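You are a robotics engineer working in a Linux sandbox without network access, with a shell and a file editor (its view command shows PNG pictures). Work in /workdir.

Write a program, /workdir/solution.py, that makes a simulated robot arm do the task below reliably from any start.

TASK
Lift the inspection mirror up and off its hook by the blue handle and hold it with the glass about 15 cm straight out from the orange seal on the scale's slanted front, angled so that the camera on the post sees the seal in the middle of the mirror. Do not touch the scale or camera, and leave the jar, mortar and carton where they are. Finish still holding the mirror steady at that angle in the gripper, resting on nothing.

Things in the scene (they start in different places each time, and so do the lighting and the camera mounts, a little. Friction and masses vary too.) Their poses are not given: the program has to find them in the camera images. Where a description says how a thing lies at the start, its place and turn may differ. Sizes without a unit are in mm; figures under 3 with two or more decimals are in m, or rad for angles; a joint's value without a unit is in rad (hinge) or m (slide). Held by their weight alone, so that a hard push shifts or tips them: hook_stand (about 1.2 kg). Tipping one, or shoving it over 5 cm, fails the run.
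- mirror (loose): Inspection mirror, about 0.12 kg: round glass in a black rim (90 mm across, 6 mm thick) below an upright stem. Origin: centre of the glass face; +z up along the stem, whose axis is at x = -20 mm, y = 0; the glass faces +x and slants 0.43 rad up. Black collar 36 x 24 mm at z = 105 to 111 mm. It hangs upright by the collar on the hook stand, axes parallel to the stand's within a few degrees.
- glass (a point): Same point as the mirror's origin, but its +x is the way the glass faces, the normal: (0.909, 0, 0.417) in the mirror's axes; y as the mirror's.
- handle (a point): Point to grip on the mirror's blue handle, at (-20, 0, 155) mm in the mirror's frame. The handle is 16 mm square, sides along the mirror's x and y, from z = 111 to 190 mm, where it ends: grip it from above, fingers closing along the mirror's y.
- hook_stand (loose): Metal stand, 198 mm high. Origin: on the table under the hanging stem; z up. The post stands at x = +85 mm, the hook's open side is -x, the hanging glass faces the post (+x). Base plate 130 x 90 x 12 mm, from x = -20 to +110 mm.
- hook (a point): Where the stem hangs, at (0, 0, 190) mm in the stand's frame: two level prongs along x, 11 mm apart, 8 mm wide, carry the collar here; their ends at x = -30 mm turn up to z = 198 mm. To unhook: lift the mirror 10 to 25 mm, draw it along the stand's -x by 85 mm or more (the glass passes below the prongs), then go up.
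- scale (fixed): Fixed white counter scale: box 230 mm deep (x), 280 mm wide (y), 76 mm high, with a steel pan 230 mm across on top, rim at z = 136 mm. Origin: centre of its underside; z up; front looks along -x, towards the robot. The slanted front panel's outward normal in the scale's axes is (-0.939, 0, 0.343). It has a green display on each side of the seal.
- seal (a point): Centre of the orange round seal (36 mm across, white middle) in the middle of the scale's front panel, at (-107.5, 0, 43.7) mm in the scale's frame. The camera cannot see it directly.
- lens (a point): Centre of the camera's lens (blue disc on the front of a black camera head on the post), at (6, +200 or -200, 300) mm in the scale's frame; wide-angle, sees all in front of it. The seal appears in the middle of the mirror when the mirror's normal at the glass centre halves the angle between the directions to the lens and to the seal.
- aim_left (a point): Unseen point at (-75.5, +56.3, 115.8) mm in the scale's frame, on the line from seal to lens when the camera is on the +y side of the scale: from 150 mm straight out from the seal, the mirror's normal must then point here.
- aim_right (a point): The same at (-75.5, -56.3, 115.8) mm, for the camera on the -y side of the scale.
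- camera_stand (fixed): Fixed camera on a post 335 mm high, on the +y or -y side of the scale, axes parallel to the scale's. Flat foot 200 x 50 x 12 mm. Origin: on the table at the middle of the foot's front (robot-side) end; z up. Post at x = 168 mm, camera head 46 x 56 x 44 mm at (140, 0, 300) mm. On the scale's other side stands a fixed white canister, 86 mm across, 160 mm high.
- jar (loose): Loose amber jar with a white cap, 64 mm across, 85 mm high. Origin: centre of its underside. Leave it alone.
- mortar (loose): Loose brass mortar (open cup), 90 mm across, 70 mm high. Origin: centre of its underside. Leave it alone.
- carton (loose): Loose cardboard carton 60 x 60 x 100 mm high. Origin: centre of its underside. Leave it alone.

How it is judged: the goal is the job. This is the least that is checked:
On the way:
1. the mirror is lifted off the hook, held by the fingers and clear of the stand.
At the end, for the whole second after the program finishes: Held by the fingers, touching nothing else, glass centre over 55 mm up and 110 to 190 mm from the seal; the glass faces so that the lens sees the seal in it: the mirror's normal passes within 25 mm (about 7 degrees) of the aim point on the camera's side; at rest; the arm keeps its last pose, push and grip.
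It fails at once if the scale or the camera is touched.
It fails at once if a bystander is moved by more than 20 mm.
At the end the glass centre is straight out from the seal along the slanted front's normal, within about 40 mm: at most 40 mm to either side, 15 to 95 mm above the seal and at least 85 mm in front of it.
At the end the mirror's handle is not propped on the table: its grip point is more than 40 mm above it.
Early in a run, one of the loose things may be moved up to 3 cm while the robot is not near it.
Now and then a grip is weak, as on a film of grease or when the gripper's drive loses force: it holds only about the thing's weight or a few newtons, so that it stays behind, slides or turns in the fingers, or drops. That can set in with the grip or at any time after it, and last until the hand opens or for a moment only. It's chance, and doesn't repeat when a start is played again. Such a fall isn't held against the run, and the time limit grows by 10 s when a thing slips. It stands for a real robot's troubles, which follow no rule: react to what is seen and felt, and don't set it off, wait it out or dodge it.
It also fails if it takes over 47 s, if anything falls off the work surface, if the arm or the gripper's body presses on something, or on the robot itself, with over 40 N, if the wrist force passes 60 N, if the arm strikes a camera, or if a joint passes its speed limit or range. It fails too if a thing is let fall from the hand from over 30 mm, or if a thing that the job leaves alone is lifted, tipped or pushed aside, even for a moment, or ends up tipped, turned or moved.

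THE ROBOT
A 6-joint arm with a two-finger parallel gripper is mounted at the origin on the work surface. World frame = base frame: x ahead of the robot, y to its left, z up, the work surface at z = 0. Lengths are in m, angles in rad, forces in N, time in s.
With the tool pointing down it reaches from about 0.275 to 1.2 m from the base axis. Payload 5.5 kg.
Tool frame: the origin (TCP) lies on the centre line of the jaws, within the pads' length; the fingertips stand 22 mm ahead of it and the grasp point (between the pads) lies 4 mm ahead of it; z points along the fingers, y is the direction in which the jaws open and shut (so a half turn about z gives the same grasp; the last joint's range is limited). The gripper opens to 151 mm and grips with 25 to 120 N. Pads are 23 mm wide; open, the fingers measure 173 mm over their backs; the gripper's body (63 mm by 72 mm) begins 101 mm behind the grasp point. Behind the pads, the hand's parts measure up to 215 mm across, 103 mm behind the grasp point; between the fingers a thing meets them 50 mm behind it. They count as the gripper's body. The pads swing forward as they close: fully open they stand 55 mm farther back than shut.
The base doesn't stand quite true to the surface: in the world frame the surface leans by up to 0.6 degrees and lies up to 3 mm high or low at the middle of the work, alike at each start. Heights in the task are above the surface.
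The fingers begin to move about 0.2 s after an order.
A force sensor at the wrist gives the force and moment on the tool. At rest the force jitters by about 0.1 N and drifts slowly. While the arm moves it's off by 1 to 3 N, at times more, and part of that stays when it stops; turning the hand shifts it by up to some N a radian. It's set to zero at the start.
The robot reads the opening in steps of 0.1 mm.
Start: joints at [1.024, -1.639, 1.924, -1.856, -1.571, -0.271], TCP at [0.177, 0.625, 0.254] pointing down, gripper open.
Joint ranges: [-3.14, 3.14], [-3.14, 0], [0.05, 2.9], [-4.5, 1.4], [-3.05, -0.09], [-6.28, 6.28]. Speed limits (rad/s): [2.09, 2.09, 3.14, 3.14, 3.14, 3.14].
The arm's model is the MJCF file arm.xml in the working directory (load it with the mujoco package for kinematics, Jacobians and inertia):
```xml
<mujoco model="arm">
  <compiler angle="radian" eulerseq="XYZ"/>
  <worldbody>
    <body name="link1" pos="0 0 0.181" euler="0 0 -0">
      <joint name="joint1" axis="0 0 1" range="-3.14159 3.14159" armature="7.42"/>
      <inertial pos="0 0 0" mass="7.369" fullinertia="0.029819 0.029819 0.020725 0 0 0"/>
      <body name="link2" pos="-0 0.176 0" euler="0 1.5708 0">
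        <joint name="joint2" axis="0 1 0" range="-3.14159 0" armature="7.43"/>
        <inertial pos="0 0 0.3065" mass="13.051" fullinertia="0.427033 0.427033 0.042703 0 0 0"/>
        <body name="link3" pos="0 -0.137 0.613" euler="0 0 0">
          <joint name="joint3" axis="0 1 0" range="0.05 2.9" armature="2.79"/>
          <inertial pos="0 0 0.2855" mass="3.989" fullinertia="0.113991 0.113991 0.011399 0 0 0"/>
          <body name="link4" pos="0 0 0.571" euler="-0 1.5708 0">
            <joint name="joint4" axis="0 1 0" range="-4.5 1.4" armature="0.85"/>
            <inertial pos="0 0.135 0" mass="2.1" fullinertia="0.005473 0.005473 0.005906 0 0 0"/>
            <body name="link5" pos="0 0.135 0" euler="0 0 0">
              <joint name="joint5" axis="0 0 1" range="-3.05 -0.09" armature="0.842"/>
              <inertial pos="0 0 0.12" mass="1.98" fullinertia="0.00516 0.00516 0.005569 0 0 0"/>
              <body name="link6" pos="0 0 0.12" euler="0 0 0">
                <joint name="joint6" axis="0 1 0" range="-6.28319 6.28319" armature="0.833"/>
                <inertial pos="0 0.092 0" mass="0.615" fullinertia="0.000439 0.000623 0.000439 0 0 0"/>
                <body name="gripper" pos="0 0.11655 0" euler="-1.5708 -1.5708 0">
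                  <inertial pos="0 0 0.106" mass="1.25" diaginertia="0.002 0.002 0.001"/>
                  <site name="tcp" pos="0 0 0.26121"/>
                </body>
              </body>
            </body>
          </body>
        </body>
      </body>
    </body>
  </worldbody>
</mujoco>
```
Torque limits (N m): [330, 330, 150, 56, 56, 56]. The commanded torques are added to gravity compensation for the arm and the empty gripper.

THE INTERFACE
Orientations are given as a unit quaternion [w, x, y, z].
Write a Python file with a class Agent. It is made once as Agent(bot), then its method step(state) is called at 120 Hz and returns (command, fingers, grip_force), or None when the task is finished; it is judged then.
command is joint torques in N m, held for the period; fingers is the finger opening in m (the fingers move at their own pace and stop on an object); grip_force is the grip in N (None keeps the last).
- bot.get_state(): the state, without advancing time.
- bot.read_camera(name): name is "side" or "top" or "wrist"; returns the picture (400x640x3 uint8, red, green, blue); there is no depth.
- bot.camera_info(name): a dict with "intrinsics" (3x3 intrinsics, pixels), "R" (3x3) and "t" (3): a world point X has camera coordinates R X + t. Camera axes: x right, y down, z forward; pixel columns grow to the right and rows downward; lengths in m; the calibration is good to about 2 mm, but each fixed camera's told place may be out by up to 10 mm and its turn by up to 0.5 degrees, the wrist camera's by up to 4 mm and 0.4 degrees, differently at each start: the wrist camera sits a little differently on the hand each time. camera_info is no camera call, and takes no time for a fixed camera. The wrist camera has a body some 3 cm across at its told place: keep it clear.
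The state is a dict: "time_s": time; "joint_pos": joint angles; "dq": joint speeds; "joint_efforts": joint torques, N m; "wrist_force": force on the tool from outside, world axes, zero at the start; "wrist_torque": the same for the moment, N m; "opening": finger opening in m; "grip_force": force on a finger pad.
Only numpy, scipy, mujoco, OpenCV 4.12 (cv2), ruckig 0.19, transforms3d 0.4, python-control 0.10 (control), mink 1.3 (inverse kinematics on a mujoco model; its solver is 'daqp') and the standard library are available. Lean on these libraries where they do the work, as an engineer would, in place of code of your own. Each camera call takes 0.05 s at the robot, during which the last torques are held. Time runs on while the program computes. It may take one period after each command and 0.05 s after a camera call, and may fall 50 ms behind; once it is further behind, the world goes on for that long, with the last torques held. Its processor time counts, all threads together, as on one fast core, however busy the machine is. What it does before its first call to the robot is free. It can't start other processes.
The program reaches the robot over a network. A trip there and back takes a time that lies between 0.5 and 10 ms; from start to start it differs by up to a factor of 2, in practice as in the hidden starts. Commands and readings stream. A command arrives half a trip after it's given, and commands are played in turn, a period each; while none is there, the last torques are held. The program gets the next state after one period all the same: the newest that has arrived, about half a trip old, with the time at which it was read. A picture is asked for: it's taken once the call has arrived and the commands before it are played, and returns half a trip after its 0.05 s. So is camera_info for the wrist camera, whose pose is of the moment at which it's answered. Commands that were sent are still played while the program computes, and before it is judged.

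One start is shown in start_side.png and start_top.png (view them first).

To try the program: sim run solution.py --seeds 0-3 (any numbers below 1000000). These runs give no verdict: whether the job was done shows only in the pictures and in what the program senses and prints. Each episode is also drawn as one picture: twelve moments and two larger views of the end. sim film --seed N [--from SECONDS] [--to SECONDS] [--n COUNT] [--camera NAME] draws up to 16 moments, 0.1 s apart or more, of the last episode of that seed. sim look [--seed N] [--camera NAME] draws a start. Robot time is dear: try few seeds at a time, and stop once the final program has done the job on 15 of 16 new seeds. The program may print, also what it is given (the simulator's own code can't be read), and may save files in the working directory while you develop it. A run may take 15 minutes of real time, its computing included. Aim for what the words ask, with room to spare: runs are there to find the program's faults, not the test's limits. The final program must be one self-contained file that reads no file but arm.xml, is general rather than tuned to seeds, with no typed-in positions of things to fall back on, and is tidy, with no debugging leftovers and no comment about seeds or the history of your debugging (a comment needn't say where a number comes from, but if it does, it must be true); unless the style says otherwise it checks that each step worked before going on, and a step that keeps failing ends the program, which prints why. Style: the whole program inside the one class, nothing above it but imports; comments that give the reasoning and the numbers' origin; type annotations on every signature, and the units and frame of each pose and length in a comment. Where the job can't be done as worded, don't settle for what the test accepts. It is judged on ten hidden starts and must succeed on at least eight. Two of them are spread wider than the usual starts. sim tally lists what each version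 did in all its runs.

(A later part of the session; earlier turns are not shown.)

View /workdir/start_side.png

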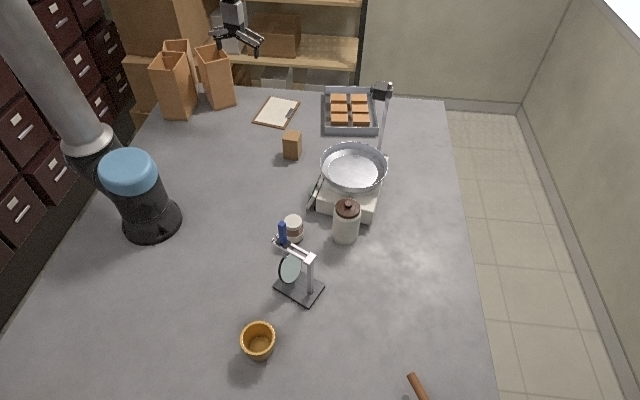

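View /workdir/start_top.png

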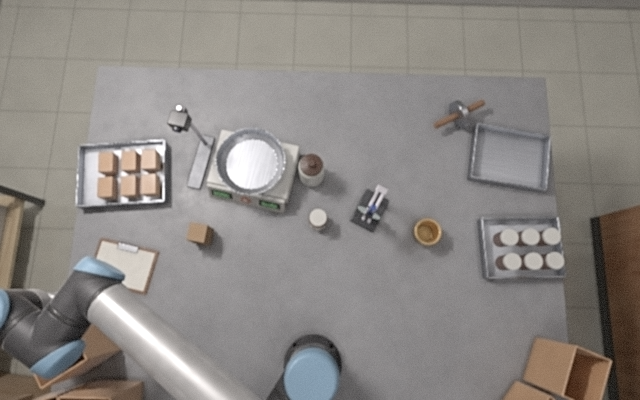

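```bash
cd /workdir; cat > solution.py <<'E'
import itertools
from collections.abc import Callable, Generator
from typing import Any

import cv2
import mink
import mujoco
import numpy as np
import ruckig
from numpy.typing import ArrayLike
from scipy.interpolate import CubicSpline
from scipy.optimize import least_squares
from scipy.spatial.transform import Rotation


class Agent:
    """Takes the inspection mirror off its hook and shows the scale's seal to the camera.

    The top camera finds the scale and the handle roughly, the wrist camera finds them exactly.
    The mirror is then carried along a route of stops, and at each stop the wrist camera measures
    how it sits in the fingers. If the grip is bad, the mirror is hung up and gripped afresh.

    Units are m, rad, N and s; places in a picture are in pixels. A pose is a 4x4 matrix that maps
    a thing's own frame (as the task defines it) to the world frame, unless another is named.
    A view is a picture's colour channels with the camera's intrinsics and pose. A part is a convex
    shape to look for: (corners in its thing's frame, the channel in which it is brighter than its
    surroundings, the axis along which its usable edges run or None for all edges).
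    Whatever takes time is a generator that yields once per control period.
    """

    DT = 1 / 120  # s, control period
    BANDWIDTH = 22.0  # rad/s; a 20 ms network and sampling delay costs 25 degrees at this frequency
    JOINT_SPEED = 0.7 * np.array([2.09, 2.09, 3.14, 3.14, 3.14, 3.14])  # rad/s, 70 % of the limits
    TRIES = 4  # of any step, before the program gives up

    # From the task's description.
    SEAL = np.array([-0.1075, 0.0, 0.0437])  # m, scale frame
    PANEL_NORMAL = np.array([-0.939, 0.0, 0.343])  # direction, scale frame
    LENS = np.array([0.006, 0.200, 0.300])  # m, scale frame, for a camera on the +y side
    STAND_OFF = 0.150  # m, from the seal to the glass
    GLASS_SLANT = 0.43  # rad, upwards from the mirror's x axis
    RIM_RADIUS = 0.045  # m
    HANDLE = np.array([-0.020, 0.0, 0.155])  # m, mirror frame, the point to grip
    COLLAR = np.array([-0.020, 0.0, 0.105])  # m, mirror frame, the middle of its underside
    HOOK = np.array([0.0, 0.0, 0.190])  # m, stand frame
    GRASP_POINT = np.array([0.0, 0.0, 0.004])  # m, tool frame

    # Measured in the camera pictures.
    GLASS_RADIUS = 0.042  # m, inside the rim
    DISPLAY_SPACING = 0.170  # m, between the centres of the two green displays

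    TRAVEL_Z = 0.39  # m, world, TCP height: the fingertips pass 33 mm above the 335 mm camera post
    OPEN = 0.036  # m: 10 mm to spare each side of the handle, yet slim beside the camera post
    GRIP = 80.0  # N, two thirds of the most; the mirror weighs 1.2 N
    EMPTY = 0.008  # m: an opening of half the handle's width means that the handle is gone
    GUARD = 6.0  # N: a change in wrist force of twice its error in motion is a contact

    def __init__(self, bot: Any) -> None:
        self.bot = bot
        # Gravity is compensated by the robot and the joint ranges are kept by the inverse
        # kinematics, so the model is left with inertia alone.
        self.model = mujoco.MjModel.from_xml_path("arm.xml")
        self.model.opt.gravity[:] = 0
        self.model.opt.disableflags |= mujoco.mjtDisableBit.mjDSBL_CONSTRAINT
        self.data = mujoco.MjData(self.model)
        self.ik_state = mink.Configuration(self.model)
        self.ik_task = mink.FrameTask("tcp", "site", position_cost=1.0, orientation_cost=0.3)
        self.ik_limits = [mink.ConfigurationLimit(self.model, min_distance_from_limits=0.05)]

        # Parts of the mirror (m, mirror frame). In the grip, a finger hides one side of the
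        # handle, so only the edges across its ends are used then.
        angle = np.linspace(0, 2 * np.pi, 48, endpoint=False)
        disc = self.GLASS_RADIUS * np.c_[0 * angle, np.cos(angle), np.sin(angle)]
        handle = self._box((-0.028, -0.008, 0.111), (-0.012, 0.008, 0.190))
        self.glass = (self._apply(self._pose(euler=(0, -self.GLASS_SLANT, 0)), disc), "light", None)
        self.handle, self.handle_ends = (handle, "blue", None), (handle, "blue", 1)
        # Parts of the stand (m, stand frame): base plate, and prongs between collar and post.
        self.stand_parts = [
            (self._box((-0.020, -0.045, 0.0), (0.110, 0.045, 0.012)), "dark", None),
            (self._box((0.020, 0.0055, 0.186), (0.070, 0.0135, 0.190)), "light", 0),
            (self._box((0.020, -0.0135, 0.186), (0.070, -0.0055, 0.190)), "light", 0)]
        self.hanging = self._pose(self.HOOK - self.COLLAR)  # the mirror's pose in the stand frame

        self.state = bot.get_state()
        self.q = np.array(self.state["joint_pos"])  # rad, the joints' set point
        self.dq, self.ddq, self.integral = np.zeros(6), np.zeros(6), np.zeros(6)
        self.fingers = self.state["opening"]  # m, as commanded
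        self.intrinsics = {name: np.array(bot.camera_info(name)["intrinsics"])
                           for name in ("top", "side", "wrist")}
        # The wrist camera's pose in the tool frame: as told, until it is calibrated at the stand.
        self.mount = np.linalg.inv(self._fk(self.q)) @ self._told_pose("wrist")
        self.scale: np.ndarray  # pose
        self.side: float  # +1 or -1: the side of the scale (its y) on which the camera stands
        self.stand: np.ndarray  # pose
        self.hold: np.ndarray  # the mirror's pose in the tool frame
        self.job = self._job()

    def step(self, state: dict) -> tuple[np.ndarray, float, float] | None:
        """Advances the job by one period; gives torques (N m), opening (m) and grip (N)."""
        self.state = state
        try:
            next(self.job)
        except StopIteration:
            return None
        except RuntimeError as reason:
            print(f"Giving up: {reason}.")
            return None
        return self._torques(), self.fingers, self.GRIP

    # ------------------------------------------------------------------ the job

    def _job(self) -> Generator:
        """The whole task."""
        top, handle = yield from self._insist(
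            "the top camera cannot find the scale and the blue handle", self._overview)
        yield from self._rise()
        front = yield from self._insist(
            "the wrist camera cannot make out the seal and the camera post", self._survey_scale, top)
        # The stand is measured last and from close by, since it may be moved early in a run.
        yield from self._insist("the wrist camera cannot make out the stand", self._survey_stand, handle)
        front["pose"] = front["tool"] @ self.mount
        if (scale := self._find_scale(front)) is not None:
            self.scale = scale
        aimed = self._aimed_pose(front)
        yield from self._insist("the mirror would not stay in the grip", self._attempt, aimed)
        print("The mirror is steady in the grip and aimed.")

    def _insist(self, complaint: str, action: Callable[..., Generator], *args: Any) -> Generator:
        """Repeats a step until it returns something, and ends the program if it keeps failing."""
        for _ in range(self.TRIES):
            if result := (yield from action(*args)):
                return result
        raise RuntimeError(complaint)

    def _overview(self) -> Generator:
        """Places the scale roughly; returns the top view and the handle's middle (m, world)."""
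        top = yield from self._look("top")
        self.scale = self._find_scale(top)
        handles = self._find_handles(top, (self.HOOK - self.COLLAR + self.HANDLE)[2])
        return (top, handles[0]) if self.scale is not None and handles else None

    def _survey_scale(self, top: dict) -> Generator:
        """Places the scale and finds the camera's side; returns the wrist view of the front."""
        # The wrist camera leans 20 degrees towards the fingers. With the hand turned half round and
        # tilted 0.25 rad more, it sees the panel and the table in front (m, scale frame).
        yield from self._move(self.scale @ self._pose((-0.2, 0, self.TRAVEL_Z), (np.pi, 0.25, np.pi)))
        front = yield from self._look("wrist")
        scale = self._find_scale(front)
        if scale is None:
            return None
        # The long edges of the camera's dark foot (m, scale frame) are seen on one side only. Each
        # view uses its own pose of the scale, so that its calibration error drops out.
        support = {}
        for side in (1.0, -1.0):
            y = side * self.LENS[1]
            foot = (self._box((-0.09, y - 0.025, 0.0), (0.05, y + 0.025, 0.012)), "dark", 0)
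            support[side] = self._support([(top, self._find_scale(top), foot), (front, scale, foot)], 2)
        self.scale, self.side = scale, max(support, key=support.get)
        self._dbg("side", [], [support[1], support[-1]])
        return front if abs(support[1.0] - support[-1.0]) > 0.15 else None

    def _survey_stand(self, near: np.ndarray) -> Generator:
        """Places the stand, whose handle is about at near (m, world), and calibrates the mount.

        The stem has under 2 mm of play between the prongs, but the camera's told place may be 4 mm
        out. In two views half a turn apart that error changes sign, so both can be solved for.
        """
        self.fingers = self.OPEN
        views, spots = [], []
        for yaw in (np.pi, 0.0):
            yield from self._move(self._pose((*near[:2], self.TRAVEL_Z), (np.pi, 0, yaw)))
            views.append((yield from self._look("wrist")))
            spots += self._find_handles(views[-1], near[2], near)[:1]
        if len(spots) < 2:
            return False
        guesses = [self._pose((*np.mean(spots, axis=0)[:2], 0), (0, 0, yaw))
                   for yaw in np.arange(-np.pi, np.pi, 0.1)]
        guess = guesses[(yield from self._best(
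            [self._hook_scene(views, stand, stand @ self.hanging) for stand in guesses], 3))]

        def unpack(x: np.ndarray) -> tuple[np.ndarray, np.ndarray, np.ndarray]:
            stand = self._nudge(guess, self.HOOK, x[:6])
            mirror = self._nudge(stand @ self.hanging, self.COLLAR, x[6:12])
            return self.mount @ self._pose(x[12:15], x[15:]), stand, mirror

        def scene(x: np.ndarray) -> list[tuple]:
            mount, stand, mirror = unpack(x)
            return self._hook_scene([{**view, "pose": view["tool"] @ mount} for view in views], stand, mirror)

        # Expected errors (m, rad), after the tolerances in the task's description.
        spread = [0.01, 0.01, 0.003, 0.005, 0.005, 0.1,  # the stand, on a table that may lean
                  0.002, 0.001, 0.0001, 0.002, 0.002, 0.03,  # the mirror on the hook
                  0.002, 0.002, 0.002, 0.004, 0.004, 0.004]  # the camera on the hand
        x = yield from self._fit(scene, spread)
        self._dbg("stand", scene(x), x)
        if self._support(scene(x), 1.5) < 0.5:
            return False
        self.mount, self.stand, _ = unpack(x)
        return True

    def _aimed_pose(self, front: dict) -> np.ndarray:
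        """The mirror's final pose, in which its normal halves the angle between seal and lens."""
        bystanders = self._find_bystanders(front)
        lens = self.LENS * [1, self.side, 1]
        best, best_room = None, -np.inf
        # Straight out from the seal, unless a bystander is within 20 mm of the rim: then as little
        # to one side (m, scale frame) as gives that room, and well within the 40 mm allowed.
        for aside in (0.0, 0.01, -0.01, 0.02, -0.02):
            centre = self.SEAL + self.STAND_OFF * self.PANEL_NORMAL + [0, aside, 0]
            normal = sum((point - centre) / np.linalg.norm(point - centre) for point in (lens, self.SEAL))
            pitch = self.GLASS_SLANT - np.arctan2(normal[2], np.hypot(*normal[:2]))
            pose = self.scale @ self._pose(centre, (0, pitch, np.arctan2(normal[1], normal[0])))
            rim = self._apply(pose, self.glass[0] * self.RIM_RADIUS / self.GLASS_RADIUS)
            room = np.linalg.norm(rim[:, None, :2] - bystanders, axis=2).min(initial=0.02)
            if room > best_room:
                best, best_room = pose, room
        self._dbg("aim", [], [*self._apply(np.linalg.inv(self.scale), best[:3, 3]), best_room])
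        return best

    def _route(self, aimed: np.ndarray) -> list[tuple[np.ndarray, float]]:
        """The stops from the hook to the aimed pose, as (the mirror's pose, speed in m/s)."""
        # Offsets in m, stand frame. The lift takes the collar over the prongs' 8 mm high ends. The
        # 95 mm draw also rises, so that the rim passes over a jar or mortar behind the stand; the
        # top of the glass reaches the prongs' level only after it has been drawn out beneath them.
        lifted, drawn = (self.stand @ self._pose(offset) @ self.hanging
                         for offset in ((0, 0, 0.018), (-0.095, 0, 0.060)))
        # Back away to 200 mm in front of the scale's centre, which is clear of the camera post, the
        # canister and the pan, and only then go across.
        back = self.scale[:3, 0] * max(0.2 + self._apply(np.linalg.inv(self.scale), drawn[:3, 3])[0], 0)
        corner = drawn[:3, 3] - back
        # Carry low, where a slip does least harm: with the glass centre at 170 mm the rim is 28 mm
        # above the carton. If the way leads past the stand, go over its 198 mm by as much.
        way = np.linspace(corner, aimed[:3, 3], 50)
        prongs = self._apply(self.stand, [(x, 0, 0) for x in (-0.03, 0.03, 0.085)])
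        gap = np.linalg.norm((self._apply(np.linalg.inv(self.stand), way) - self.hanging[:3, 3])[:, None, :2]
                             - self._apply(np.linalg.inv(self.stand), prongs)[:, :2], axis=2)
        z = 0.170 if gap.min() > 0.06 else 0.268
        upright = (0, 0, self._yaw(self.stand))
        route = [(lifted, 0.06), (drawn, 0.1)]
        if z > 0.2:
            route.append((self._pose((*drawn[:2, 3], z), upright), 0.2))
        return route + [(self._pose((*corner[:2], z), upright), 0.25),
                        (self._pose((*aimed[:2, 3], z), (0, 0, self._yaw(aimed))), 0.3),
                        (aimed, 0.12)]

    def _attempt(self, aimed: np.ndarray) -> Generator:
        """One try from the hook to the aimed pose; after a failed one the mirror hangs again."""
        mirror = yield from self._find_on_hook()
        if mirror is None:
            print("The mirror is not on its hook: looking for it on the table.")
            yield from self._fetch_from_table()
            return False
        if not (yield from self._grip(mirror, self._hold_for(0.0))):
            return False
        route = self._route(aimed)
        stop, slips = 0, 0
        while stop < len(route):
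            pose, speed = route[stop]
            # The first lift releases the pads' downward push on the hook, which would trip a guard.
            guard = np.inf if stop == 0 else self.GUARD
            free = yield from self._move(pose @ np.linalg.inv(self.hold), speed, guard)
            held = yield from self._check_hold()
            if held == "firm" and stop == len(route) - 1:
                yield from self._wait(0.4)  # a second look tells a steady mirror from a creeping one
                held = yield from self._check_hold()
            if held == "lost":
                print("The mirror has left the fingers.")
                yield from self._release()
                return False
            slips += held == "slipped"
            # Over the hook a new grip costs little, so any doubt is enough. Farther on, one slip is
            # made good by moving to the same stop with the new hold; a second means a weak grip.
            doubt = stop == 0 and (slips or self.state["grip_force"] < self.GRIP / 2)
            if doubt or slips > 1 or not free:
                print(f"{'The grip is weak' if free else 'The mirror met something'}: hanging it up again.")
                yield from self._hang_up(route[:stop][::-1])
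                return False
            stop += held == "firm"
        return True

    def _find_on_hook(self) -> Generator:
        """Looks from above the hook and updates the stand; returns the mirror's pose, or None."""
        handle = self._apply(self.stand @ self.hanging, self.HANDLE)
        yield from self._move(self._pose((*handle[:2], self.TRAVEL_Z), (np.pi, 0, self._yaw(self.stand))))
        view = yield from self._look("wrist")
        spots = self._find_handles(view, handle[2], handle)
        # A mirror that slipped may have come down anywhere along the prongs.
        along = self._apply(np.linalg.inv(self.stand), spots[0])[0] if spots else 0.0

        def unpack(x: np.ndarray) -> tuple[np.ndarray, np.ndarray]:
            stand = self._nudge(self.stand, self.HOOK, x[:6])
            return stand, self._nudge(stand @ self._pose((along, 0, 0)) @ self.hanging, self.COLLAR, x[6:])

        def scene(x: np.ndarray) -> list[tuple]:
            return self._hook_scene([view], *unpack(x))[:None if spots else len(self.stand_parts)]

        # Expected errors (m, rad) of the stand, which can only have slid, and of the mirror on it.
        x = yield from self._fit(scene, [0.005, 0.005, 0.0002, 0.0005, 0.0005, 0.05,
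                                         0.005, 0.001, 0.0005, 0.005, 0.02, 0.05])
        self._dbg("hook", scene(x), x)
        stand, mirror = unpack(x)
        if self._support([(view, stand, part) for part in self.stand_parts], 1.5) > 0.4:
            self.stand = stand
        return mirror if spots and self._support([(view, mirror, self.glass)], 1.5) > 0.4 else None

    def _hold_for(self, lean: float) -> np.ndarray:
        """The mirror's pose in the tool frame, for a hand that leans (rad) to the glass's side."""
        tool = self._pose(self.HANDLE, (np.pi, lean, 0)) @ self._pose(-self.GRASP_POINT)
        return np.linalg.inv(tool)

    def _grip(self, mirror: np.ndarray, hold: np.ndarray) -> Generator:
        """Comes down on a mirror of that pose and takes it in that hold; says whether it worked."""
        tool = mirror @ np.linalg.inv(hold)
        if (yield from self._move(tool, 0.17, self.GUARD)):
            # At their own pace the fingers would knock the stand, so they close at 50 mm/s.
            for self.fingers in np.arange(self.OPEN, 0, -0.05 * self.DT):
                yield
            self.fingers, self.hold = 0.0, hold
            yield from self._wait(0.25)  # the fingers follow an order 0.2 s late
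            if self.state["opening"] < 0.020 and (yield from self._check_hold(keep=True)) != "lost":
                return True
        print("The fingers missed the handle.")
        yield from self._release()
        return False

    def _release(self) -> Generator:
        """Opens the fingers and lifts the hand off the handle."""
        self.fingers = self.OPEN
        for _ in range(round(2 / self.DT)):
            yield
            if self.state["opening"] > self.OPEN - 0.002:
                yield from self._rise()
                return
        raise RuntimeError("the fingers do not open")

    def _check_hold(self, keep: bool = False) -> Generator:
        """Measures the mirror in the fingers: "firm", "slipped" or "lost".

        The new hold is kept after a slip, or if keep is set. Between flat pads the mirror can only
        slide in the tool's x-z plane and turn about its y, so the rest of the fit is left out.
        """
        for _ in range(self.TRIES):
            view = yield from self._look("wrist")
            if self.state["opening"] < self.EMPTY:
                return "lost"
            view["pose"] = self.mount  # all that follows is in the tool frame
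            guess = self.hold
            if self._support([(view, guess, self.glass)], 2) < 0.7:
                # Slides (m) up to the handle's end, and turns (rad) about the pads.
                guesses = [self._nudge(np.eye(4), self.GRASP_POINT, (0, 0, 0, 0, turn, 0))
                           @ self.hold @ self._pose((0, 0, -slide))
                           for slide in np.arange(0, 0.051, 0.007) for turn in np.arange(-0.6, 0.61, 0.04)]
                guess = guesses[(yield from self._best([self._hold_scene(view, g) for g in guesses], 3))]
            pads = self._apply(np.linalg.inv(guess), self.GRASP_POINT)  # m, mirror frame

            def scene(x: np.ndarray) -> list[tuple]:
                return self._hold_scene(view, self._nudge(guess, pads, x))

            x = yield from self._fit(scene, [0.001, 0.001, 0.01, 0.005, 0.1, 0.01])
            self._dbg("hold", scene(x), x)
            if self._support(scene(x)[:1], 1.5) < 0.5:
                continue
            hold = self._nudge(guess, pads, x * [1, 0, 1, 0, 1, 0])
            # 3 pixels at the glass centre or the handle's end are a slide of 4 mm or 1.5 degrees.
            ends = [(0, 0, 0), (-0.020, 0, 0.190)]  # m, mirror frame
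            moved = np.abs(self._project(view, hold, ends) - self._project(view, self.hold, ends)).max()
            self._dbg("moved", [], [moved / 1000])
            if keep or moved > 3:
                self.hold = hold
            return "slipped" if moved > 3 else "firm"
        raise RuntimeError("the wrist camera cannot make out the mirror in the fingers")

    # ------------------------------------------------------------------ recovery

    def _hang_up(self, way_back: list[tuple[np.ndarray, float]]) -> Generator:
        """Carries the mirror along these stops (as in _route), sets it on the hook and lets go."""
        for pose, speed in way_back:
            # Turning the hand shifts the force reading, so only the slow legs at the hook are guarded.
            guard = 0.6 * self.GUARD if speed <= 0.06 else np.inf
            if not (yield from self._move(pose @ np.linalg.inv(self.hold), max(speed, 0.08), guard)):
                raise RuntimeError("the stem does not go between the prongs")
            if (yield from self._check_hold()) == "lost":
                break
        else:
            # Down until the collar is felt to land, at most 3 mm below where it should.
            seated = self._pose((0, 0, -0.003)) @ self.stand @ self.hanging
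            yield from self._move(seated @ np.linalg.inv(self.hold), 0.04, 0.6 * self.GUARD)
        yield from self._release()

    def _fetch_from_table(self) -> Generator:
        """Picks up a fallen mirror and hangs it on the hook, where it can be gripped from above."""
        # Glass up, it rests on its collar and on the rim by the stem: that raises the stem by
        # 0.2 rad and puts the handle's point 27 mm above the table.
        height = self.stand[2, 3] + 0.027
        spots = []
        for name in ("side", "top"):
            spots = spots or self._find_handles((yield from self._look(name)), height)
        if not spots:
            raise RuntimeError("the mirror has fallen out of sight")
        # Look from no nearer to the base than 0.34 m, with the fingers wide open, out of the way.
        bearing, radius = np.arctan2(spots[0][1], spots[0][0]), max(np.hypot(*spots[0][:2]), 0.34)
        self.fingers = 0.15
        yield from self._move(self._pose(euler=(0, 0, bearing))
                              @ self._pose((radius, 0, self.TRAVEL_Z), (np.pi, 0, np.pi)))
        view = yield from self._look("wrist")
        self.fingers = self.OPEN
        spots = self._find_handles(view, height, spots[0])
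        if not spots:
            return
        guesses = [self._pose(spots[0], (0, 0.2 - np.pi / 2, yaw)) @ self._pose(-self.HANDLE)
                   for yaw in np.arange(-np.pi, np.pi, 0.05)]
        guess = guesses[(yield from self._best([[(view, g, self.glass)] for g in guesses], 4))]

        def scene(x: np.ndarray) -> list[tuple]:
            return [(view, self._nudge(guess, self.HANDLE, x), part) for part in (self.glass, self.handle)]

        x = yield from self._fit(scene, [0.001, 0.01, 0.01, 0.1, 0.02, 0.05])
        self._dbg("table", scene(x), x)
        if self._support(scene(x)[:1], 1.5) < 0.6:
            raise RuntimeError("the fallen mirror does not lie glass up in plain view")
        mirror, bystanders = self._nudge(guess, self.HANDLE, x), self._find_bystanders(view)

        # Stops back to the hook (m, stand frame): above everything, then the unhooking reversed.
        way_back = [(self.stand @ self._pose(offset) @ self.hanging, speed) for offset, speed in (
            ((-0.095, 0, 0.18), 0.4), ((-0.095, 0, 0.06), 0.2), ((0, 0, 0.018), 0.06))]
        # The hand comes straight down at a lean of 1.37 rad to the stem. Less lean keeps it higher
        # at the hook, but needs room beyond the handle. Gripping 3 mm high spares the fingertips.
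        for lean in (0.7, 0.95, 1.15, 1.37, 1.55):
            hold = self._pose(euler=(0, 0, 0)) @ self._hold_for(lean) @ self._pose((-0.003, 0, 0))
            tool = mirror @ np.linalg.inv(hold)
            near, high = (self._pose((0, 0, rise)) @ tool for rise in (0.13, self.TRAVEL_Z))
            trip = [near, tool, high] + [pose @ np.linalg.inv(hold) for pose, _ in way_back]
            if (yield from self._has_room(trip, bystanders)):
                break
        else:
            raise RuntimeError("the hand has no safe way to take the fallen mirror back to the hook")
        self._dbg("lean", [], [lean])
        yield from self._move(near)
        if (yield from self._grip(mirror, hold)):
            yield from self._move(high, 0.35)
            yield from self._hang_up(way_back)

    def _has_room(self, trip: list[np.ndarray], bystanders: np.ndarray) -> Generator:
        """Whether the tool can go through these poses, clear of the bystanders (x, y in m, world)."""
        y = self.side * self.LENS[1]
        boxes = [  # (pose, low corner, high corner); corners in m, in that pose's frame
            (self.scale, (-0.125, -0.14, 0), (0.115, 0.14, 0.136)),  # scale and pan
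            (self.scale, (0.0, y - 0.03, 0), (0.09, y + 0.03, 0.335)),  # camera and post
            (self.scale, (-0.07, -y - 0.06, 0), (0.115, -y + 0.06, 0.17)),  # canister
            (self.stand, (-0.03, -0.015, 0), (0.1, 0.015, 0.198)),  # hook and post
            (np.eye(4), (-0.13, -0.13, 0), (0.13, 0.13, 0.3))]  # the robot's base
        # Balls (m, tool frame) that cover fingers, gripper, wrist and wrist camera.
        balls = np.array([(0, 0, -z) for z in np.arange(0, 0.41, 0.05)] + [self.mount[:3, 3]])
        radii = np.array([0.03, 0.04, 0.055, 0.05, 0.05, 0.055, 0.06, 0.07, 0.08, 0.025])
        q = self.q
        for goal in trip:
            path = self._plan(q, goal)
            yield
            if path is None:
                return False
            for q in path:
                centres = self._apply(self._fk(q), balls)
                gaps = [np.hypot(np.linalg.norm(centres[:, None, :2] - bystanders, axis=2).min(axis=1, initial=1),
                                 np.maximum(centres[:, 2] - 0.1, 0))]  # none is over 100 mm high
                for pose, low, high in boxes:
                    local = self._apply(np.linalg.inv(pose), centres)
                    gaps.append(np.linalg.norm(local - np.clip(local, low, high), axis=1))
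                # The wrist (the last ball on the axis) must stay outside the arm's inner reach.
                if (np.array(gaps) < radii).any() or np.hypot(*centres[-2, :2]) < 0.275:
                    return False
        return True

    # ------------------------------------------------------------------ motion

    def _torques(self) -> np.ndarray:
        """Computed-torque control (N m); the integral takes up friction and the mirror's weight."""
        error, w = self.q - self.state["joint_pos"], self.BANDWIDTH
        self.integral += 4 * w * w * error * self.DT  # acts below 4 rad/s, well under the bandwidth
        self.data.qpos[:], self.data.qvel[:] = self.state["joint_pos"], self.dq
        self.data.qacc[:] = self.ddq + w * w * error + 1.7 * w * (self.dq - self.state["dq"]) + self.integral
        mujoco.mj_inverse(self.model, self.data)
        return self.data.qfrc_inverse.copy()

    def _fk(self, q: np.ndarray) -> np.ndarray:
        """The tool's pose at these joint angles (rad)."""
        self.ik_state.update(q)
        return self.ik_state.get_transform_frame_to_world("tcp", "site").as_matrix()

    def _plan(self, q: np.ndarray, goal: np.ndarray) -> np.ndarray | None:
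        """Joint angles (rad) along the tool's straight line from q to a pose; None if out of reach."""
        start = self._fk(q)
        shift = goal[:3, 3] - start[:3, 3]
        # Yaws are counted from -2 rad, so that turns never add up and wind the last joint out.
        turn = (self._yaw(goal) + 2) % (2 * np.pi) - (self._yaw(start) + 2) % (2 * np.pi)
        tilt = Rotation.from_matrix((self._pose(euler=(0, 0, turn)) @ start)[:3, :3].T @ goal[:3, :3]).as_rotvec()
        path = [q]
        count = 4 + int(np.linalg.norm(shift) / 0.05 + (abs(turn) + np.linalg.norm(tilt)) / 0.4)
        for share in np.linspace(0, 1, count)[1:]:
            tool = self._pose(start[:3, 3] + share * shift, (0, 0, share * turn))
            tool[:3, :3] = tool[:3, :3] @ start[:3, :3] @ Rotation.from_rotvec(share * tilt).as_matrix()
            self.ik_task.set_target(mink.SE3.from_matrix(tool))
            for _ in range(10):
                change = mink.solve_ik(self.ik_state, [self.ik_task], 1.0, "daqp", 1e-9, limits=self.ik_limits)
                self.ik_state.integrate_inplace(change, 1.0)
                if np.abs(self.ik_task.compute_error(self.ik_state)).max() < 2e-5:
                    break
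            else:
                return None
            path.append(self.ik_state.q)
        return np.array(path)

    def _move(self, goal: np.ndarray, speed: float = 0.5, guard: float = np.inf) -> Generator:
        """Moves the tool straight to a pose at up to speed (m/s); says whether it got there.

        It stops short if the wrist force changes by more than guard (N).
        """
        path = self._plan(self.q, goal)
        if path is None:
            raise RuntimeError(f"the tool cannot reach {goal[:3, 3].round(3)}")
        spline = CubicSpline(np.linspace(0, 1, len(path)), path)
        # The share of the way covered per second is set by the tool's speed or by the busiest joint;
        # that pace is reached in about half a second, which keeps the load on the grip small.
        pace = 1 / max(np.linalg.norm(goal[:3, 3] - self._fk(self.q)[:3, 3]) / speed, 0.1,
                       (np.abs(spline(np.linspace(0, 1, 50), 1)) / self.JOINT_SPEED).max())
        limits, profile = ruckig.InputParameter(1), ruckig.Trajectory(1)
        limits.current_position, limits.target_position = [0.0], [1.0]
        limits.max_velocity, limits.max_acceleration, limits.max_jerk = [pace], [3 * pace], [20 * pace]
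        ruckig.Ruckig(1).calculate(limits, profile)
        before, push = np.array(self.state["wrist_force"]), np.zeros(3)  # N, world
        for t in np.arange(self.DT, profile.duration + self.DT, self.DT):
            (s,), (ds,), (dds,) = profile.at_time(min(t, profile.duration))
            self.q, self.dq, self.ddq = spline(s), spline(s, 1) * ds, spline(s, 2) * ds**2 + spline(s, 1) * dds
            yield
            push += 0.3 * (self.state["wrist_force"] - before - push)  # smoothed over 3 periods
            if np.linalg.norm(push) > guard:
                break
        self.dq, self.ddq = np.zeros(6), np.zeros(6)
        return bool(np.linalg.norm(push) <= guard)

    def _rise(self) -> Generator:
        """Takes the tool straight up to the travel height."""
        tool = self._fk(self.q)
        if tool[2, 3] < self.TRAVEL_Z:
            yield from self._move(self._pose((0, 0, self.TRAVEL_Z - tool[2, 3])) @ tool, 0.35)

    def _wait(self, seconds: float) -> Generator:
        """Holds still."""
        for _ in range(round(seconds / self.DT)):
            yield

    # ------------------------------------------------------------------ vision

    def _told_pose(self, name: str) -> np.ndarray:
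        """A camera's pose by its calibration."""
        info, inverse = self.bot.camera_info(name), np.eye(4)
        inverse[:3, :3], inverse[:3, 3] = info["R"], info["t"]
        return np.linalg.inv(inverse)

    def _look(self, name: str) -> Generator:
        """Lets the arm settle and returns a view, along with the tool's pose at that moment."""
        yield from self._wait(0.08)
        tool = self._fk(self.state["joint_pos"])
        pose = tool @ self.mount if name == "wrist" else self._told_pose(name)
        view = {**self._view(name, self.bot.read_camera(name), pose), "tool": tool}
        yield
        return view

    def _view(self, name: str, picture: np.ndarray, pose: np.ndarray) -> dict:
        """Splits a picture, taken by a camera of that pose, into channels and colour masks."""
        red, green, blue = cv2.split(cv2.GaussianBlur(picture.astype(np.float32), (0, 0), 0.7))
        light = (red + green + blue) / 3
        # The thresholds come from pictures of the scene. Shares of the brightness hold in shadow
        # too, and the robot's own pale blue caps have too much green to pass for the handle.
        return {"K": self.intrinsics[name], "pose": pose, "light": light, "dark": -light,
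                "blue": blue - (red + green) / 2,
                "is_blue": (blue - green > 14) & (blue - green > 2 * (green - red)),
                "is_green": green - np.maximum(red, blue) > 3 + 0.08 * light,
                "is_orange": red - blue > 8 + 0.12 * light}

    @staticmethod
    def _project(view: dict, pose: np.ndarray, points: ArrayLike) -> np.ndarray:
        """The pixels of points (m) that are given in the frame of a pose."""
        camera = view["pose"]
        pixel = (Agent._apply(pose, points) - camera[:3, 3]) @ camera[:3, :3] @ view["K"].T
        return pixel[..., :2] / pixel[..., 2:]

    @staticmethod
    def _at_height(view: dict, pixels: np.ndarray, z: float) -> np.ndarray:
        """The points (m, world) at height z that lie behind these pixels (n x 2)."""
        camera = view["pose"]
        rays = np.c_[pixels, np.ones(len(pixels))] @ (camera[:3, :3] @ np.linalg.inv(view["K"])).T
        return camera[:3, 3] + rays * (z - camera[2, 3]) / rays[:, 2:]

    def _blobs(self, view: dict, mask: str, z: float, least: float) -> list[np.ndarray]:
        """Centres (m, world) at height z of a mask's blobs of over least m^2, largest first."""
        _, _, stats, pixels = cv2.connectedComponentsWithStats(view[mask].astype(np.uint8))
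        centres = self._at_height(view, pixels[1:], z)
        depth = (centres - view["pose"][:3, 3]) @ view["pose"][:3, 2]
        areas = stats[1:, cv2.CC_STAT_AREA] * (depth / view["K"][0, 0]) ** 2
        # Only what is ahead of the base, within the arm's 1.2 m reach, belongs to the work.
        return [centres[i] for i in np.argsort(-areas)
                if areas[i] > least and depth[i] > 0 and centres[i, 0] > 0.1 and np.hypot(*centres[i, :2]) < 1.2]

    def _find_handles(self, view: dict, z: float, near: np.ndarray | None = None) -> list[np.ndarray]:
        """Blue things (m, world) at height z, largest first; if near is given, within 80 mm of it."""
        # The least that shows of the handle is its 16 mm square end; half of that is asked for.
        return [spot for spot in self._blobs(view, "is_blue", z, 0.016**2 / 2)
                if near is None or np.linalg.norm(spot - near) < 0.08]

    def _find_scale(self, view: dict) -> np.ndarray | None:
        """The scale's pose, from two green displays with the orange seal halfway between them."""
        displays = self._blobs(view, "is_green", self.SEAL[2], 1e-4)[:8]
        seals = self._blobs(view, "is_orange", self.SEAL[2], 5e-5)
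        for (right, left), seal in itertools.product(itertools.permutations(displays, 2), seals):
            across = left - right  # the scale's y axis; its front faces the robot, so this points left
            if (across[1] > 0 and abs(np.linalg.norm(across) - self.DISPLAY_SPACING) < 0.02
                    and np.linalg.norm(seal - (left + right) / 2) < 0.015):
                centre = (left + right + seal) / 3
                return self._pose(centre, (0, 0, np.arctan2(-across[0], across[1]))) @ self._pose(-self.SEAL)
        return None

    def _find_bystanders(self, view: dict) -> np.ndarray:
        """Points (x, y in m, world) on the tops of the jar, mortar and carton in a wrist view."""
        z = 0.085  # m: the jar's height, between the mortar's 70 mm and the carton's 100 mm
        # Carton and mortar are brown. Their sides count too, which errs on the safe side.
        rows, columns = np.nonzero(view["is_orange"][::3, ::3])
        points = [self._at_height(view, 3.0 * np.c_[columns, rows], z)[:, :2]]
        # The jar's white cap is a circle 64 mm across in a plan view of 0.8 m square, 2 mm a pixel.
        grid = np.moveaxis(np.mgrid[-0.4:0.4:0.002, -0.4:0.4:0.002, 0:1], 0, -1)[:, :, 0]
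        grid += [*view["tool"][:2, 3], z]
        plan = cv2.remap(view["light"], self._project(view, np.eye(4), grid).astype(np.float32),
                         None, cv2.INTER_LINEAR).astype(np.uint8)
        circles = cv2.HoughCircles(plan, cv2.HOUGH_GRADIENT_ALT, 1, 10, param1=150, param2=0.8,
                                   minRadius=13, maxRadius=18)
        angle = np.linspace(0, 2 * np.pi, 32)
        for column, row, _ in [] if circles is None else circles[0]:
            points.append(grid[round(row), round(column), :2] + 0.032 * np.c_[np.cos(angle), np.sin(angle)])
        return np.vstack(points)

    def _hook_scene(self, views: list[dict], stand: np.ndarray, mirror: np.ndarray) -> list[tuple]:
        """What the views should show of a stand and a mirror of these poses, as (view, pose, part)."""
        scene = [(view, stand, part) for view in views for part in self.stand_parts]
        scene += [(view, mirror, self.handle) for view in views]
        # The glass slants upwards: it shows well to a camera in front of it and edge-on from behind.
        return scene + [(view, mirror, self.glass) for view in views
                        if (view["pose"][:3, 3] - mirror[:3, 3]) @ mirror[:3, 0] > 0]

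    def _hold_scene(self, view: dict, hold: np.ndarray) -> list[tuple]:
        """What a view should show of a gripped mirror; both poses are in the tool frame."""
        return [(view, hold, self.glass), (view, hold, self.handle_ends)]

    def _edges(self, view: dict, pose: np.ndarray, part: tuple, reach: float) -> tuple:
        """Searches reach pixels either side of a part's outline, every 3 pixels along it.

        Returns the outline's points that found an edge (m, the part's frame), those edges (pixels),
        the outline's normals there, and the share of the points that found one.
        """
        corners, channel, axis = part
        pixels = self._project(view, pose, corners)
        hull = cv2.convexHull(pixels.astype(np.float32), returnPoints=False).ravel()
        sides, spans = pixels[np.roll(hull, -1)] - pixels[hull], corners[np.roll(hull, -1)] - corners[hull]
        length = np.linalg.norm(sides, axis=1)
        along = np.arange(0.0, min(length.sum(), 2000), 3.0)
        index = np.searchsorted(np.cumsum(length), along)
        points = corners[hull[index]] + spans[index] * (1 - (np.cumsum(length)[index] - along) / length[index])[:, None]
        centres = self._project(view, pose, points)
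        usable = ((centres > 0) & (centres < view[channel].shape[::-1])).all(axis=1)
        if axis is not None:
            usable &= spans[index, axis] != 0
        points, centres, index = points[usable], centres[usable], index[usable]
        normals = sides[index] @ [[0, -1], [1, 0]] / length[index, None]
        if len(points) < 5:
            return points[:0], centres[:0], normals[:0], 0.0
        # The edge is where the channel falls fastest going outwards, refined by a parabola. A fall
        # of 5 grey levels per pixel stands clear of the pictures' noise.
        offsets = np.arange(-reach - 1, reach + 1.1, 0.5)
        grid = (centres[:, None] + offsets[:, None] * normals[:, None]).astype(np.float32)
        profile = cv2.remap(view[channel], grid, None, cv2.INTER_LINEAR, borderMode=cv2.BORDER_REPLICATE)
        fall = profile[:, :-2] - profile[:, 2:]
        peak = fall[:, 1:-1].argmax(axis=1) + 1
        left, top, right = (fall[np.arange(len(peak)), peak + k] for k in (-1, 0, 1))
        offset = offsets[peak + 1] + 0.25 * (right - left) / np.maximum(2 * top - left - right, 1e-3)
        seen = (top > 5) & (top >= left) & (top >= right)
        return points[seen], (centres + offset[:, None] * normals)[seen], normals[seen], float(seen.mean())

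    def _support(self, scene: list[tuple], reach: float) -> float:
        """The share of a scene's outlines that has an edge within reach pixels."""
        return float(np.mean([self._edges(view, pose, part, reach)[3] for view, pose, part in scene]))

    def _best(self, scenes: list[list[tuple]], reach: float) -> Generator:
        """The index of the best supported scene; it yields now and then to keep the arm controlled."""
        scores, work = [], 0
        for scene in scenes:
            scores.append(self._support(scene, reach))
            work += len(scene)
            if work > 30:
                work = 0
                yield
        return int(np.argmax(scores))

    def _fit(self, scene: Callable[[np.ndarray], list[tuple]], spread: ArrayLike) -> Generator:
        """The parameters (m, rad) that lay a scene's outlines on the pictures' edges.

        Each parameter is expected within its spread of zero, which settles what the pictures do not.
        """
        x = np.zeros(len(spread))
        for reach in (6, 4, 3, 2, 2):  # pixels; the search narrows as the outlines close in
            matches = [self._edges(view, pose, part, reach) for view, pose, part in scene(x * spread)]
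            seen = scene(x * spread)

            def misfit(x: np.ndarray) -> np.ndarray:
                gaps = [((self._project(view, pose, points) - edges) * normals).sum(axis=1)
                        for (view, pose, _), (points, edges, normals, _) in zip(scene(x * spread), matches)]
                # arcsinh flattens large gaps, so that shadows and hidden edges have little pull.
                return np.r_[np.arcsinh(np.concatenate(gaps) / (0.2 * reach)) * 0.2 * reach, x]

            x = least_squares(misfit, x, method="lm", max_nfev=6, xtol=1e-2, ftol=1e-2).x
            yield
        return x * spread

    # ------------------------------------------------------------------ geometry

    @staticmethod
    def _pose(xyz: ArrayLike = (0, 0, 0), euler: ArrayLike = (0, 0, 0)) -> np.ndarray:
        """A pose from a place (m) and turns (rad) about the fixed x, y and z axes, in that order."""
        pose = np.eye(4)
        pose[:3, :3], pose[:3, 3] = Rotation.from_euler("xyz", euler).as_matrix(), xyz
        return pose

    @staticmethod
    def _apply(pose: np.ndarray, points: ArrayLike) -> np.ndarray:
        """Takes points (m) from a pose's own frame to the frame that the pose is given in."""
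        return np.asarray(points) @ pose[:3, :3].T + pose[:3, 3]

    @staticmethod
    def _nudge(pose: np.ndarray, pivot: np.ndarray, change: ArrayLike) -> np.ndarray:
        """A pose shifted by change[:3] (m) and turned by change[3:] (rad) about a pivot, all in its own frame."""
        move = Agent._pose(change[:3], change[3:])
        move[:3, 3] += pivot - move[:3, :3] @ pivot
        return pose @ move

    @staticmethod
    def _yaw(pose: np.ndarray) -> float:
        """A pose's turn (rad) about the vertical, read from its y axis, which stays near level here."""
        return float(np.arctan2(-pose[0, 1], pose[1, 1]))

    @staticmethod
    def _box(low: tuple, high: tuple) -> np.ndarray:
        """The eight corners (m) of the box between two opposite ones."""
        return np.array(list(itertools.product(*zip(low, high))))

    def _dbg(self, *a: Any) -> None:
        pass
E
python - <<'E'
s=open('solution.py').read()
s=s.replace("            seen = scene(x * spread)\n","")
s=s.replace("hold = self._pose(euler=(0, 0, 0)) @ self._hold_for","hold = self._hold_for")
s=s.replace("""        way = np.linspace(corner, aimed[:3, 3], 50)
        prongs = self._apply(self.stand, [(x, 0, 0) for x in (-0.03, 0.03, 0.085)])
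        gap = np.linalg.norm((self._apply(np.linalg.inv(self.stand), way) - self.hanging[:3, 3])[:, None, :2]
                             - self._apply(np.linalg.inv(self.stand), prongs)[:, :2], axis=2)
        z = 0.170 if gap.min() > 0.06 else 0.268
""","""        way = self._apply(np.linalg.inv(self.stand), np.linspace(corner, aimed[:3, 3], 50))
        past_stand = ((way[:, 0] > -0.07) & (np.abs(way[:, 1]) < 0.09)).any()  # m, stand frame
        z = 0.268 if past_stand else 0.170
""").replace("if z > 0.2:","if past_stand:")
open('solution.py','w').write(s)
E
cat > dev/off.py <<'E'
import sys; sys.path.insert(0,'.')
import pickle,cv2,numpy as np,glob,time
from solution import Agent
np.set_printoptions(precision=3,suppress=True,linewidth=170)
def load(f):
    D=pickle.load(open(f,'rb'));S=D['shots']
    class Bot:
        def get_state(s): return dict(joint_pos=[1.024,-1.639,1.924,-1.856,-1.571,-0.271],opening=.15)
        def camera_info(s,n):
            x=[q for q in S if q['name']==n][0];P=np.linalg.inv(x['pose']);return dict(intrinsics=x['K'],R=P[:3,:3],t=P[:3,3])
    a=Agent(Bot());a.mount=D['mount'];return a,D,S
def V(a,s): return {**a._view(s['name'],s['im'],s['pose']),'tool':s['tool']}
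if __name__=='__main__':
  out=[]
  for f in sorted(glob.glob('dev/r_*.pkl')):
    a,D,S=load(f); top=V(a,S[0]); fr=V(a,S[1])
    s1,s2=a._find_scale(top),a._find_scale(fr)
    t=time.process_time();B=a._find_bystanders(fr);t=time.process_time()-t
    se=a._apply(s2,a.SEAL); seal=min(a._blobs(fr,'is_orange',a.SEAL[2],5e-5),key=lambda p:np.linalg.norm(p-se))
    print(f,s1[:3,3],round(a._yaw(s1),3),s2[:3,3],round(a._yaw(s2),3),(seal-se)*1000,len(a._find_handles(top,.24)),round(t,3))
    im=S[1]['im'][...,::-1].copy()
    for p in a._project(fr,np.eye(4),np.c_[B,np.full(len(B),.085)]): cv2.circle(im,tuple(p.astype(int)),1,(0,0,255),-1)
    out.append(im[:260])
  cv2.imwrite('m.png',np.vstack([np.hstack(out[i:i+3]) for i in range(0,15,3)]))
  for i in list(range(1,9))+list(range(11,43)):
    v=a._view('top',cv2.imread(f'pics/look_{i}.png')[...,::-1],S[0]['pose'])
    print(i,a._find_scale(v) is not None,len(a._blobs(v,'is_green',.04,1e-4)),[h[:2] for h in a._find_handles(v,.24)])
E
python dev/off.py
```

View /workdir/m.png

```text
dev/r_0ee4711e.pkl [0.694 0.198 0.   ] -0.159 [ 0.695  0.192 -0.   ] -0.15 [-1.257  0.162  0.   ] 1 0.012
dev/r_1c40e044.pkl [ 0.696  0.182 -0.   ] 0.039 [ 0.694  0.187 -0.   ] 0.039 [-0.993 -0.319  0.   ] 1 0.01
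dev/r_2d30867b.pkl [0.681 0.143 0.   ] 0.118 [ 0.667  0.141 -0.   ] 0.125 [-1.076 -0.209  0.   ] 1 0.015
dev/r_2dc5c4dc.pkl [0.707 0.072 0.   ] -0.116 [ 0.708  0.073 -0.   ] -0.115 [-1.73  -0.088  0.   ] 1 0.01
dev/r_4c247202.pkl [0.657 0.212 0.   ] -0.1 [ 0.653  0.215 -0.   ] -0.095 [-1.07   0.057  0.   ] 1 0.012
dev/r_4d79cb8e.pkl [0.657 0.212 0.   ] -0.1 [ 0.653  0.215 -0.   ] -0.095 [-1.049  0.021  0.   ] 1 0.012
dev/r_623fcfe7.pkl [0.66  0.161 0.   ] 0.124 [ 0.659  0.167 -0.   ] 0.127 [-1.114 -0.386  0.   ] 1 0.012
dev/r_690f8ac7.pkl [0.712 0.19  0.   ] -0.195 [ 0.719  0.193 -0.   ] -0.178 [-1.259  0.429  0.   ] 1 0.012
dev/r_6dfc1545.pkl [0.71  0.161 0.   ] -0.182 [ 0.7    0.158 -0.   ] -0.181 [-1.151  0.156  0.   ] 1 0.014
dev/r_78df9e72.pkl [0.717 0.194 0.   ] -0.218 [ 0.712  0.192 -0.   ] -0.208 [-1.431  0.176  0.   ] 1 0.013
dev/r_7a84624c.pkl [0.71  0.161 0.   ] -0.18 [ 0.7    0.158 -0.   ] -0.181 [-1.074  0.213  0.   ] 1 0.013
dev/r_922038da.pkl [0.657 0.273 0.   ] 0.196 [ 0.668  0.255 -0.   ] 0.203 [-1.393 -0.132  0.   ] 2 0.012
dev/r_9f36095a.pkl [0.713 0.191 0.   ] -0.193 [ 0.719  0.193 -0.   ] -0.178 [-1.31  0.37  0.  ] 1 0.013
dev/r_ab0b1998.pkl [0.717 0.194 0.   ] -0.218 [ 0.712  0.192 -0.   ] -0.207 [-1.41   0.301  0.   ] 1 0.015
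dev/r_c609188d.pkl [0.662 0.2   0.   ] -0.049 [ 0.665  0.203 -0.   ] -0.053 [-1.078 -0.129  0.   ] 1 0.013
dev/r_cd440b56.pkl [0.696 0.182 0.   ] 0.039 [ 0.694  0.187 -0.   ] 0.043 [-0.841  0.233  0.   ] 1 0.014
dev/r_e15cde55.pkl [0.657 0.274 0.   ] 0.197 [ 0.668  0.255 -0.   ] 0.203 [-1.334 -0.162  0.   ] 2 0.011
1 True 2 [array([ 0.613, -0.125])]
2 True 2 [array([ 0.566, -0.267]), array([0.723, 0.081])]
3 True 2 [array([ 0.585, -0.171])]
4 True 2 [array([ 0.645, -0.193])]
5 True 2 [array([ 0.563, -0.218])]
6 True 2 [array([ 0.545, -0.297])]
7 True 2 [array([ 0.499, -0.122])]
8 True 2 [array([ 0.417, -0.329])]
11 True 2 [array([ 0.585, -0.118])]
12 True 2 [array([ 0.473, -0.258])]
13 True 2 [array([ 0.597, -0.152])]
14 True 2 [array([ 0.437, -0.196])]
15 True 2 [array([ 0.451, -0.237])]
16 True 2 [array([ 0.494, -0.335])]
17 True 2 [array([ 0.48 , -0.192])]
18 True 2 [array([ 0.551, -0.219])]
19 True 2 [array([ 0.624, -0.135])]
20 True 2 [array([ 0.509, -0.209])]
21 True 2 [array([ 0.494, -0.156])]
22 True 2 [array([ 0.624, -0.146])]
23 True 2 [array([ 0.44 , -0.221])]
24 False 2 [array([ 0.461, -0.177])]
25 True 2 [array([ 0.403, -0.287])]
26 True 2 [array([ 0.6  , -0.302])]
27 True 2 [array([ 0.424, -0.157])]
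28 True 2 [array([ 0.46 , -0.265])]
29 True 2 [array([ 0.457, -0.258])]
30 True 2 [array([ 0.566, -0.342])]
31 True 2 [array([ 0.596, -0.184])]
32 True 2 [array([ 0.498, -0.376])]
33 True 2 [array([ 0.441, -0.134])]
34 True 2 [array([ 0.565, -0.23 ])]
35 True 2 [array([ 0.565, -0.318])]
36 True 2 [array([ 0.623, -0.27 ]), array([0.719, 0.019])]
37 False 2 [array([ 0.448, -0.236])]
38 True 2 [array([ 0.512, -0.392])]
39 True 2 [array([ 0.538, -0.34 ])]
40 True 2 [array([ 0.582, -0.232])]
41 True 2 [array([ 0.557, -0.183])]
42 True 2 [array([ 0.533, -0.211])]
```

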